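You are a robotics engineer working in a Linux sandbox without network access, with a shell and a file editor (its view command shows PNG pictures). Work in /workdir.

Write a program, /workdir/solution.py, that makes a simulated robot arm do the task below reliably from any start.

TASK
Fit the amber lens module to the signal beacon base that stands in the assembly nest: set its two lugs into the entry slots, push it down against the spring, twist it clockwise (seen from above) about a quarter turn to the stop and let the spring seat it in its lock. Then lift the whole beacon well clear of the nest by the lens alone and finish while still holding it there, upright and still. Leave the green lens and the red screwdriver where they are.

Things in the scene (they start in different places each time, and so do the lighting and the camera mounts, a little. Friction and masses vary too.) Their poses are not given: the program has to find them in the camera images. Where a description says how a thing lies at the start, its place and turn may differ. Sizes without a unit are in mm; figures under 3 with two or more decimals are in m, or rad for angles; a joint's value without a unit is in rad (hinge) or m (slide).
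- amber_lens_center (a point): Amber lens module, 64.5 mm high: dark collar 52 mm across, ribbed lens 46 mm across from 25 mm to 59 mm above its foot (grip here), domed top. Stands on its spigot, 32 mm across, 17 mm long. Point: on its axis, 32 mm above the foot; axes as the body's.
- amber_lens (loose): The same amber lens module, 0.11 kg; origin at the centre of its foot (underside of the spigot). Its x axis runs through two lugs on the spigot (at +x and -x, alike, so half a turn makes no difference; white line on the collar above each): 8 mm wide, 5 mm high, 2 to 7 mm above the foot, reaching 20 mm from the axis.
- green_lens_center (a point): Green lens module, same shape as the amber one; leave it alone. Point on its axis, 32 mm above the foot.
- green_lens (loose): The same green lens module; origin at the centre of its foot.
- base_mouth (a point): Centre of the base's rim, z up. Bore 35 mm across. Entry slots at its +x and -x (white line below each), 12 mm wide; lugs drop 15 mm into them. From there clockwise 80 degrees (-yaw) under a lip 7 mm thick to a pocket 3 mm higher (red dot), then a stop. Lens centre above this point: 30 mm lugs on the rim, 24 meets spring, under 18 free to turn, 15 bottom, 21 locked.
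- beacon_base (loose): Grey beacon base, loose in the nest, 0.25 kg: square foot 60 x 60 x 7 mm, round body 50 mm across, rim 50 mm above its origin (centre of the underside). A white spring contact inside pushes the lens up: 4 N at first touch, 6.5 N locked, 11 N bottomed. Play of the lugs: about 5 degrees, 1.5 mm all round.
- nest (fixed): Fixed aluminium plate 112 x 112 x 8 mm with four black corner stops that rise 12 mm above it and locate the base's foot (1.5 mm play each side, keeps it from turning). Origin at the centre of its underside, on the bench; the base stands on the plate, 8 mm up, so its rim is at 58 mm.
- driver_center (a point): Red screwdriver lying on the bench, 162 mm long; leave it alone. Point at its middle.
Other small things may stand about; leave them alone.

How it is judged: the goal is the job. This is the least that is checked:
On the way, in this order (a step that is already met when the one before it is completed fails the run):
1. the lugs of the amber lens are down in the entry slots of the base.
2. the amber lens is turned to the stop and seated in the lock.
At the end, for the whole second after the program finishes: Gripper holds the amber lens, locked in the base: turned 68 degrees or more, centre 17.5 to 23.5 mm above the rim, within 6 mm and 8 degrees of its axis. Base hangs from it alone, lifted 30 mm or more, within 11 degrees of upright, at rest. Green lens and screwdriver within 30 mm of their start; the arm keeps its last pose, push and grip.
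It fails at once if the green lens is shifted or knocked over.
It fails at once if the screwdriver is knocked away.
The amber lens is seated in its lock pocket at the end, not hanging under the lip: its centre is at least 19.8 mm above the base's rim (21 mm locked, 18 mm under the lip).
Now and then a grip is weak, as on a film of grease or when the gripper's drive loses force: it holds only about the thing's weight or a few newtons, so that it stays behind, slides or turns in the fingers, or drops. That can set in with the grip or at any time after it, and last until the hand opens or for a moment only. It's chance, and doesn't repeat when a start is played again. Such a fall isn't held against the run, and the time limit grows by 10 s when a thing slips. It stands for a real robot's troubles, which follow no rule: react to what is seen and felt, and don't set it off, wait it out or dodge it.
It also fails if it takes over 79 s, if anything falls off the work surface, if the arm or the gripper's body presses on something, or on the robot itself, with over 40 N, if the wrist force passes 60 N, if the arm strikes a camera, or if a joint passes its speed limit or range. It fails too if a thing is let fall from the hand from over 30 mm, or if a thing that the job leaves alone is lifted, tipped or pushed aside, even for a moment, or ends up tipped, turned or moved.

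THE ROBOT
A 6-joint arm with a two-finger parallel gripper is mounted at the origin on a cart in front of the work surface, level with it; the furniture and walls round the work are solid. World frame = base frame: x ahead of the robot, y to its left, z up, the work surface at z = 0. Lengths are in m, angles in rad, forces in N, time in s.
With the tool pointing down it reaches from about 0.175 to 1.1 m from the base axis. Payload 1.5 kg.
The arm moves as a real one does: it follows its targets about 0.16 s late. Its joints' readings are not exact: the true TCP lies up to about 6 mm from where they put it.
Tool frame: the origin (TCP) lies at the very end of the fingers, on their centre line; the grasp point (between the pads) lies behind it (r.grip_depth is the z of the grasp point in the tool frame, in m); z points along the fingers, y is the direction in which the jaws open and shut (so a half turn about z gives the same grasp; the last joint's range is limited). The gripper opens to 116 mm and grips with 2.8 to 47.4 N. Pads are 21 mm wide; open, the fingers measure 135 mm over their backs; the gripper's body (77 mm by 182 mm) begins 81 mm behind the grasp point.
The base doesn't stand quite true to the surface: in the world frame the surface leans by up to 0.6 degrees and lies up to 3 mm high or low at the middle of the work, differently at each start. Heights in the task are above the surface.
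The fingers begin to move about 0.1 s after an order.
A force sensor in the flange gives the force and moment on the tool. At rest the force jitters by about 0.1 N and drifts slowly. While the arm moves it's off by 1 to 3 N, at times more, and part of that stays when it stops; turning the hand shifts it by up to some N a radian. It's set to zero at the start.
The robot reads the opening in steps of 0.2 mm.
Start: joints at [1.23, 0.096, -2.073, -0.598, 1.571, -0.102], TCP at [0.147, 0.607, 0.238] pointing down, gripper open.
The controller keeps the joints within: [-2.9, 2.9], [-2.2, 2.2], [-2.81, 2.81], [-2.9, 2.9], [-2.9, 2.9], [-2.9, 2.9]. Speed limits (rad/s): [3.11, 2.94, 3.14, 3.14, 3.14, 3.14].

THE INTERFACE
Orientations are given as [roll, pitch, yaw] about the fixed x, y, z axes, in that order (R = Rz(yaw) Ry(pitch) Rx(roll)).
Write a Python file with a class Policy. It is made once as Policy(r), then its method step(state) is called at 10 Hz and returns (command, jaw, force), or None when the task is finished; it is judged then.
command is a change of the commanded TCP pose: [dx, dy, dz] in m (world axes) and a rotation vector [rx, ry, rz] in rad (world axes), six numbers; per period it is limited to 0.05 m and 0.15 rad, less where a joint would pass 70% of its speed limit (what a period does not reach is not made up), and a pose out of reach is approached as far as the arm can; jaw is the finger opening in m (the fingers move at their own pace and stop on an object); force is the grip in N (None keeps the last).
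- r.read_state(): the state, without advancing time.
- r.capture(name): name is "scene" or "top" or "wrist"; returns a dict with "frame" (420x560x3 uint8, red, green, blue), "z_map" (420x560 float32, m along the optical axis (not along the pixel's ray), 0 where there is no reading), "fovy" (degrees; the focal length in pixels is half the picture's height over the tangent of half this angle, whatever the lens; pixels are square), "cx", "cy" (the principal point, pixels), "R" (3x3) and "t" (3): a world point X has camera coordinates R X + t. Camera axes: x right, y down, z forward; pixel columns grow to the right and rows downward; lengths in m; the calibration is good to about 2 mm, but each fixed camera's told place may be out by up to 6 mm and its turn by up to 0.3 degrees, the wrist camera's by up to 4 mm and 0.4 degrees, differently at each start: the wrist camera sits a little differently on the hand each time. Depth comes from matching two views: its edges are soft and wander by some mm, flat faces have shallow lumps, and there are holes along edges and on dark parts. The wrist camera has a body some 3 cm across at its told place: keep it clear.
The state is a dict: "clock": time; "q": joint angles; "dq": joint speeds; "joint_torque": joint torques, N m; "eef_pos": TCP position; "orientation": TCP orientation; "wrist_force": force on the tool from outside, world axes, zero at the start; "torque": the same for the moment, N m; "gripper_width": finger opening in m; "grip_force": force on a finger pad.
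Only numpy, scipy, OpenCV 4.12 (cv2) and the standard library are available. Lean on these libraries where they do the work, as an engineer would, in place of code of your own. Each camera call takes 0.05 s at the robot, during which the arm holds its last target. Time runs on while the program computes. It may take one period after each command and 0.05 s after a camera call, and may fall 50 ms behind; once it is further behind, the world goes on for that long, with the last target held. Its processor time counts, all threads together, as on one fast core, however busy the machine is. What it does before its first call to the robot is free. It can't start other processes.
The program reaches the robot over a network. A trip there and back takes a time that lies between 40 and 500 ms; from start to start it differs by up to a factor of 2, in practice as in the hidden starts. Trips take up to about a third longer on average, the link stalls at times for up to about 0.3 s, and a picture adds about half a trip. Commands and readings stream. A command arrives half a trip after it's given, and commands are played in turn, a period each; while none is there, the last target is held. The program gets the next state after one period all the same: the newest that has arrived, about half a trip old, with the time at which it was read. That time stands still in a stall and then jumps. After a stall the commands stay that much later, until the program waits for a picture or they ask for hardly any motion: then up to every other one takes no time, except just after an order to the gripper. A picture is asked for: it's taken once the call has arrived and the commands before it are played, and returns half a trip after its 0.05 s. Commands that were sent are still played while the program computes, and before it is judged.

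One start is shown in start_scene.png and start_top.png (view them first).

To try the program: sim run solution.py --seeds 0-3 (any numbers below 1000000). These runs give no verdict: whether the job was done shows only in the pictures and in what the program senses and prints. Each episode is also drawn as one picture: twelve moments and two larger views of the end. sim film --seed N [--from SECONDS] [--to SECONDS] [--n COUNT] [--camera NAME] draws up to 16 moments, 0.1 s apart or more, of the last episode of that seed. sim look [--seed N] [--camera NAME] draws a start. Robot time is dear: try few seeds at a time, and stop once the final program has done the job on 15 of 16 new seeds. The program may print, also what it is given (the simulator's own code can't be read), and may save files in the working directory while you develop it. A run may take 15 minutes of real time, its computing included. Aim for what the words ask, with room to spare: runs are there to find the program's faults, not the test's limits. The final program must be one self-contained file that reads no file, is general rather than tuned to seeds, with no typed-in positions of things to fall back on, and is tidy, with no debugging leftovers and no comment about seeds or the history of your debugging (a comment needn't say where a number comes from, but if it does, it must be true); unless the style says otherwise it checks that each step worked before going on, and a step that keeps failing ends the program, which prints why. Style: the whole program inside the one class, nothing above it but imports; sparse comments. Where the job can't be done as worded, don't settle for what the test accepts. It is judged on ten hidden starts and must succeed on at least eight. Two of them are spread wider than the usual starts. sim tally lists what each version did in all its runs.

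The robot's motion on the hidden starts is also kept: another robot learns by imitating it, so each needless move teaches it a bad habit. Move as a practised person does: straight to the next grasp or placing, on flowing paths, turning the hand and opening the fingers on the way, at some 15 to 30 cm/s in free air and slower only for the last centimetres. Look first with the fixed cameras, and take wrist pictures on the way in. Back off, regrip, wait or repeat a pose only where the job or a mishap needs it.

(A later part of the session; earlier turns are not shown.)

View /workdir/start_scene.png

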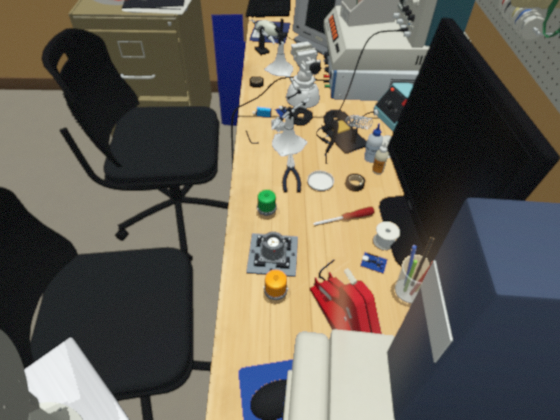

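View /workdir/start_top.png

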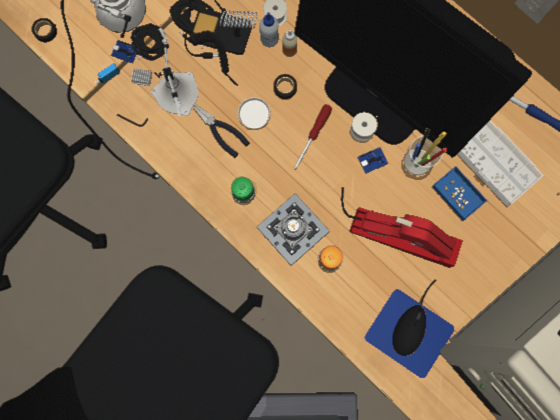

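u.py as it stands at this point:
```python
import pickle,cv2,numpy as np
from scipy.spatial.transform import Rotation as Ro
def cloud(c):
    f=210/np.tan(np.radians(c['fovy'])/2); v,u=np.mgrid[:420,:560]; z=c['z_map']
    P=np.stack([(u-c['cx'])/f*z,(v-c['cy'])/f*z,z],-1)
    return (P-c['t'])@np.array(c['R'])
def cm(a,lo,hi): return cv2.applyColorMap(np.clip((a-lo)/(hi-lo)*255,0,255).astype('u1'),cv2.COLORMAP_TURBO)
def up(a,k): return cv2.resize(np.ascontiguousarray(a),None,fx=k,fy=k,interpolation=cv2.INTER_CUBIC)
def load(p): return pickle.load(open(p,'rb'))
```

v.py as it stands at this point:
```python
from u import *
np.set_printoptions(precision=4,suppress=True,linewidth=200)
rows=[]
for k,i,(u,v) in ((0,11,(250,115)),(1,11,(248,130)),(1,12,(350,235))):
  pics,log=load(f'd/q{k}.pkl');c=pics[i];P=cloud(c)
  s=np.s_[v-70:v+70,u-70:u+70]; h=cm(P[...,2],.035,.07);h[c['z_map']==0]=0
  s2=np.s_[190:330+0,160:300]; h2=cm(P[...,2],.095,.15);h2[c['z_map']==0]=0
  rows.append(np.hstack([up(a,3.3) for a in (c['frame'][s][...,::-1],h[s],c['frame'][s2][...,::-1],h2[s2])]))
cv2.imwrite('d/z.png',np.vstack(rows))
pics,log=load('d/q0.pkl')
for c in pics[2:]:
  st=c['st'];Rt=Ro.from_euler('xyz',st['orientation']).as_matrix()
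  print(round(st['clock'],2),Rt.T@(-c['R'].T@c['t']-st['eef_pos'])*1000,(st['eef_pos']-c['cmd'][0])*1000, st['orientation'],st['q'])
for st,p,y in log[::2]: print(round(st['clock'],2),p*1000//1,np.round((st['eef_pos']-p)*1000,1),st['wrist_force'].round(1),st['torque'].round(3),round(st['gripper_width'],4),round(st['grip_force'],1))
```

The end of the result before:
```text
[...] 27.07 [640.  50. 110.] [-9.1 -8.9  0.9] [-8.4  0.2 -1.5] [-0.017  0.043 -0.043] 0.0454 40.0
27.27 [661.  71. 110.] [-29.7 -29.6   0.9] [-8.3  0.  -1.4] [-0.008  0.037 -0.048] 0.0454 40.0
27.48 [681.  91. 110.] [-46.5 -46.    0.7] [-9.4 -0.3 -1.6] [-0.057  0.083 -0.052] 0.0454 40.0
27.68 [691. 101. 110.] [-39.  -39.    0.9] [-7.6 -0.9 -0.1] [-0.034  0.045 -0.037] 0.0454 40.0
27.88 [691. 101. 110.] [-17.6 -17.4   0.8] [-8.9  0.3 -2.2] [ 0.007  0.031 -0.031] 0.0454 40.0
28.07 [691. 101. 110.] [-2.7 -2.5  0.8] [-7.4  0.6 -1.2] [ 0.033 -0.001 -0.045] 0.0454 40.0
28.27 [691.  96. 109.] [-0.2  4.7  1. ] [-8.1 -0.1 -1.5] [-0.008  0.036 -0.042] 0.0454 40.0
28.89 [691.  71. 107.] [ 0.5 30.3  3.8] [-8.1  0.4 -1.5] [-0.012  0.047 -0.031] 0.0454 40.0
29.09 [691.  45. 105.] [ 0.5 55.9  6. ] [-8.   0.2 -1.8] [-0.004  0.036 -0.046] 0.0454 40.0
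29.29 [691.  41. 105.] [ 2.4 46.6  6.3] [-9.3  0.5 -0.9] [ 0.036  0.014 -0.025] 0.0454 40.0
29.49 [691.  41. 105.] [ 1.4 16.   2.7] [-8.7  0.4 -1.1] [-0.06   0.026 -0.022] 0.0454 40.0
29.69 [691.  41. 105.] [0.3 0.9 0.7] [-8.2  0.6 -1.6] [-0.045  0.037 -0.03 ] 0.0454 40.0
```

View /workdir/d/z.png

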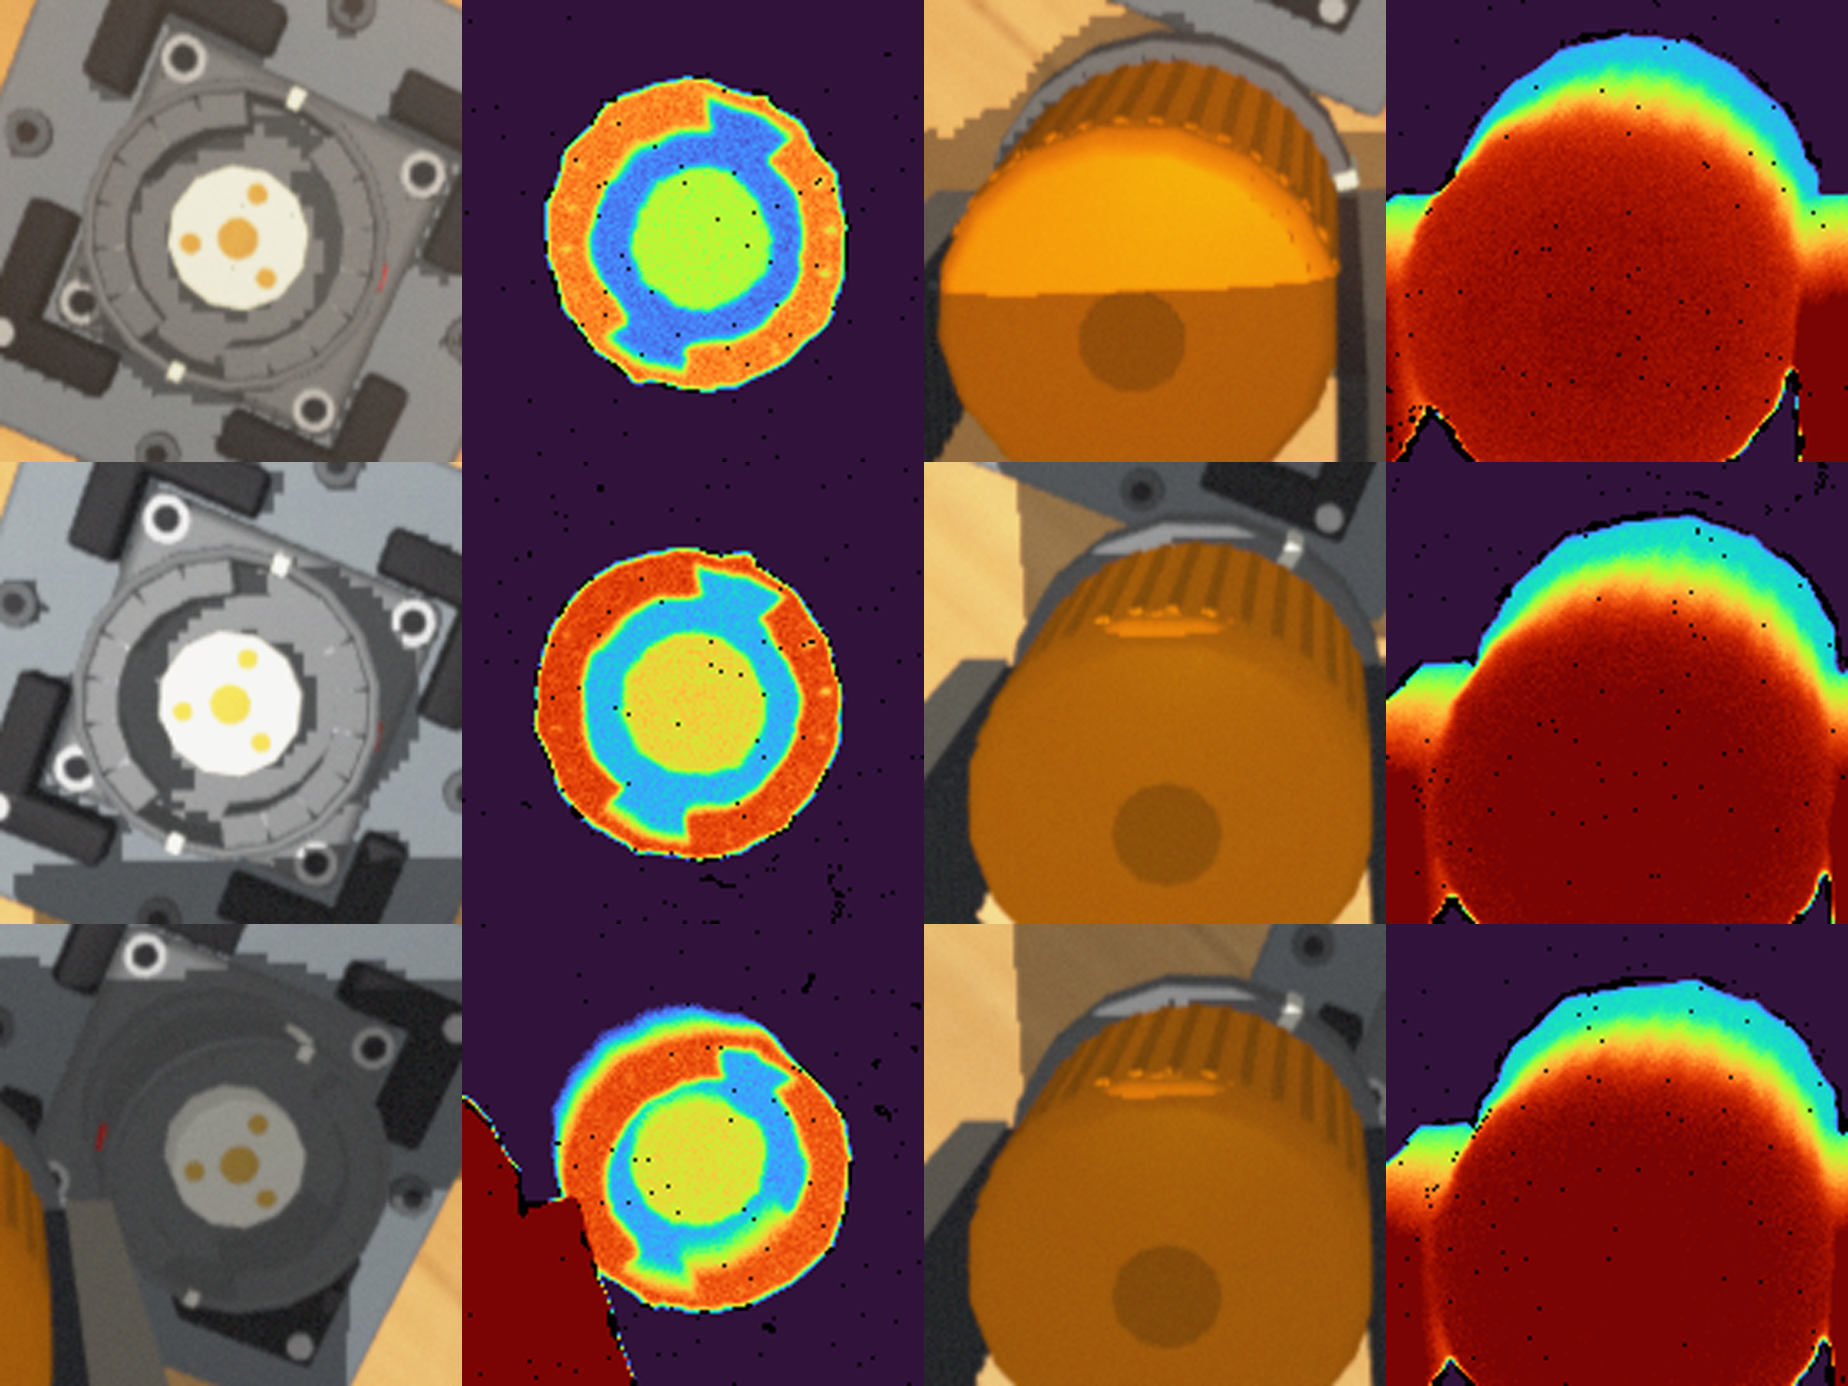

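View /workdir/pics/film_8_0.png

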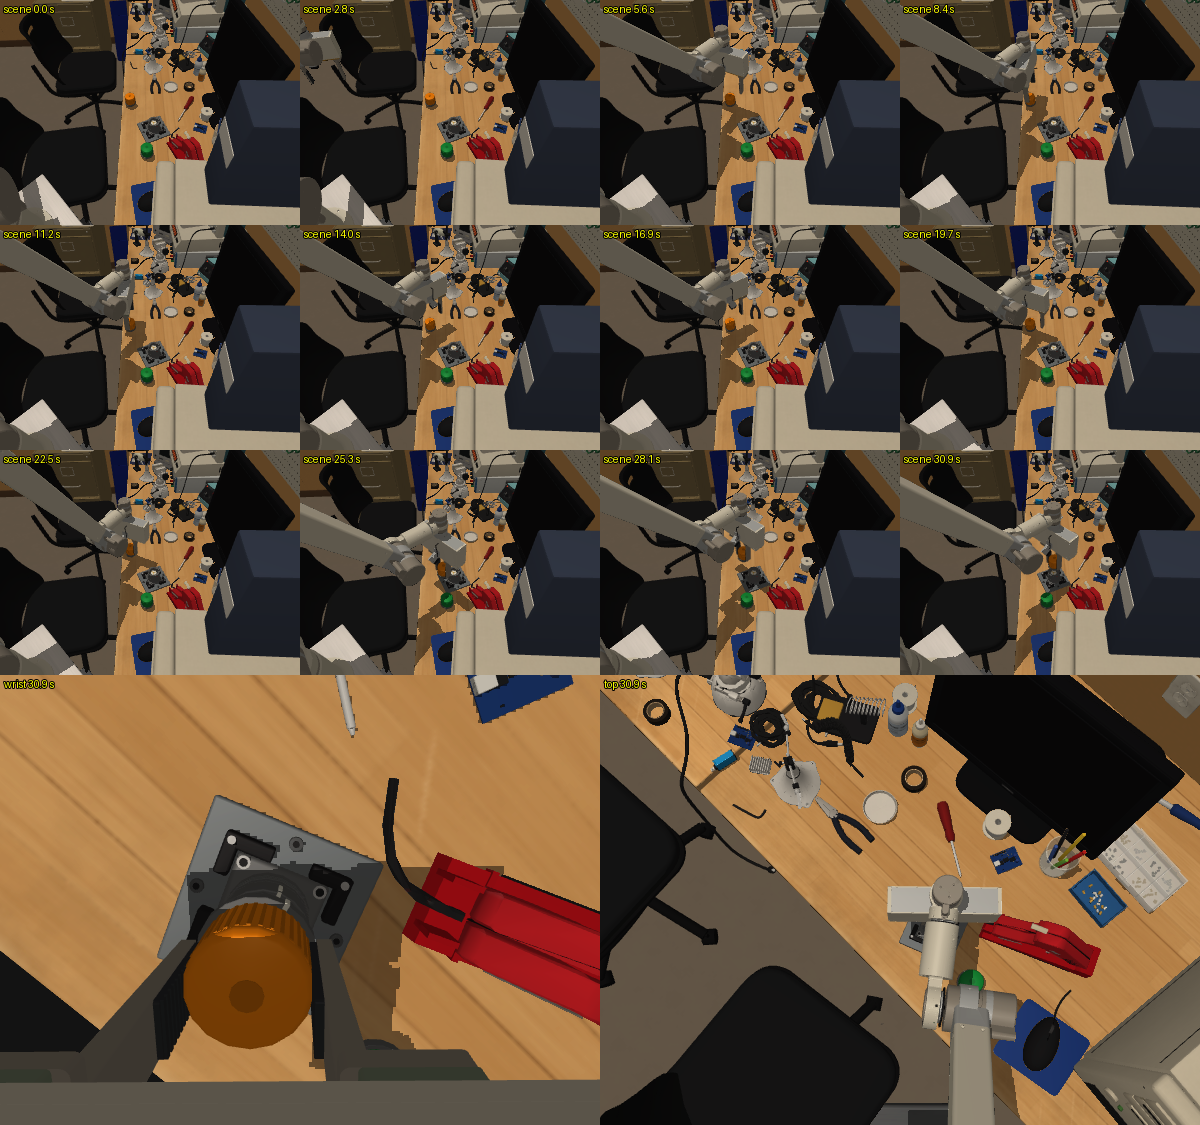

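```bash
cd /workdir; cat > v.py <<'E'
from u import *
from scipy.ndimage import map_coordinates
from scipy.optimize import least_squares
np.set_printoptions(precision=2,suppress=True,linewidth=200)
def proj(c,X):
    Y=X@c['R'].T+c['t'];f=210/np.tan(np.radians(c['fovy'])/2)
    return Y[...,1]/Y[...,2]*f+c['cy'],Y[...,0]/Y[...,2]*f+c['cx']
im=np.full((1500,1600,3),255,'u1')
for k in (0,1):
  pics,log=load(f'd/q{k}.pkl')
  c=pics[3];st=c['st'];Rt=Ro.from_euler('xyz',st['orientation']).as_matrix()
  for i in range(2,12):
    c=pics[i];P=cloud(c);ok=c['z_map']>0;rgb=c['frame'].astype(float)
    am=ok&(rgb[...,2]<.25*rgb[...,0])&(rgb[...,1]>.4*rgb[...,0])&(P[...,2]>.02)
    Q=P[am];top=np.percentile(Q[:,2],97);T=Q[Q[:,2]>top-.005];x=np.r_[T[:,:2].mean(0),top]
    G=np.log(rgb[...,:2].sum(-1)+5);a=np.linspace(0,2*np.pi,48,endpoint=False);U=np.c_[np.cos(a),np.sin(a),0*a]
    g=np.arange(-3,3.01,.15)/1000;C=x+np.stack([*np.meshgrid(g,g),0*np.outer(g,g)],-1).reshape(-1,3)
    best=None
    for r in np.arange(4.5,7,.25)/1000:
      d=map_coordinates(G,proj(c,C[:,None]+U*(r+.0004)),order=1)-map_coordinates(G,proj(c,C[:,None]+U*(r-.0004)),order=1)
      s=np.clip(d,-.2,.2).mean(1)
      if best is None or s.max()>best[0]: best=(s.max(),r,C[s.argmax()])
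    d=best[2];E=Q-d;r=np.hypot(E[:,0],E[:,1]);m=(r<.017)&(E[:,2]>-.008)
    co=np.linalg.lstsq(np.c_[E[m,:2],r[m]**2,np.ones(m.sum())],E[m,2],rcond=None)[0]
    tb=P[ok&(abs(P[...,2])<.012)&(rgb[...,0]>1.5*rgb[...,2])]-d*[1,1,0];pl=np.linalg.lstsq(np.c_[tb[:,:2],np.ones(len(tb))],tb[:,2],rcond=None)[0]
    Rc=c['R'].T@np.array([[0,1,0],[-.975,0,-.222],[-.222,0,.975]]);pc=-c['R'].T@c['t']-Rc@[.06518,.01803,-.1791]
    print(k,i,round(c['cmd'][1],1),x*1000,d*1000,round(best[0],2),best[1],'tilt',np.degrees(co[:2]),co[2].round(2),'top',((d[2]+co[3]-pl[2])*1000).round(2),np.degrees(pl[:2]),'tool',Rc.T@(d-pc)*1000)
    if i in(3,11):
      E=P[ok]-d-[0,0,co[3]];r=np.hypot(E[:,0],E[:,1]);m=(r<.03)&(E[:,2]>-.07)
      for rr,z in zip(r[m],E[m,2]): im[int(50-z*1e4),int(rr*1e4+k*800+(i>3)*400)]=0
  for i in (3,5,7):
    c=pics[i];st=c['st'];Rt=Ro.from_euler('xyz',st['orientation']).as_matrix()
    P=(cloud(c)-st['eef_pos'])@Rt*1000;Q=P[(c['z_map']>0)&(c['z_map']<.22)];out=[]
    for s in(-1,1):
        F=Q[(Q[:,1]*s>40)&(Q[:,2]>-45)&(Q[:,2]<12)];top=np.percentile(F[:,0],75);face=F[(F[:,2]<-8)&(F[:,2]>-35)]
        yi=np.median(face[np.abs(face[:,0]-top+10)<5,1]);xs=face[(s*(face[:,1]-yi)>3.5)];tip=F[(F[:,0]>top-4)]
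        out.append([np.median(xs[:,0]),yi,np.percentile(tip[:,2],98)])
    print('fing',np.array(out).ravel(),np.mean(out,0))
  c=pics[11];P=cloud(c);ok=c['z_map']>0;B=np.array(c['cmd'][0][:2])+[.06,0]
  m=ok&(np.linalg.norm(P[...,:2]-B,axis=-1)<.04)&(abs(P[...,2]-.059)<.0045);b=P[m].mean(0);E=P[ok]-b;r=np.hypot(E[:,0],E[:,1]);m=(r<.075)&(E[:,2]>-.068)&(E[:,2]<.003)
  for rr,z in zip(r[m],E[m,2]): im[int(800-z*1e4),int(rr*1e4+k*800)]=0
for y in range(50,1500,50): im[y,::4]=(0,0,255)
for x in range(0,1600,50): im[::4,x]=(0,0,255)
cv2.imwrite('d/z.png',im)
E
python3 v.py
```

View /workdir/d/z.png

```text
0 2 0.3 [475.64 -34.37  69.85] [474.44 -34.67  69.85] 0.1 0.006 tilt [-0.47  0.05] -4.32 top 64.53 [-0.09  0.1 ] tool [ 3.46  8.67 51.4 ]
0 3 0.3 [475.52 -34.6   69.9 ] [474.47 -34.6   69.9 ] 0.09 0.006 tilt [-0.48  0.05] -4.69 top 64.6 [-0.08  0.1 ] tool [ 2.99  5.7  50.91]
Traceback (most recent call last):
  File "/workdir/v.py", line 30, in <module>
    for rr,z in zip(r[m],E[m,2]): im[int(50-z*1e4),int(rr*1e4+k*800+(i>3)*400)]=0
                                  ~~^^^^^^^^^^^^^^^^^^^^^^^^^^^^^^^^^^^^^^^^^^^
IndexError: index -1509 is out of bounds for axis 0 with size 1500
```

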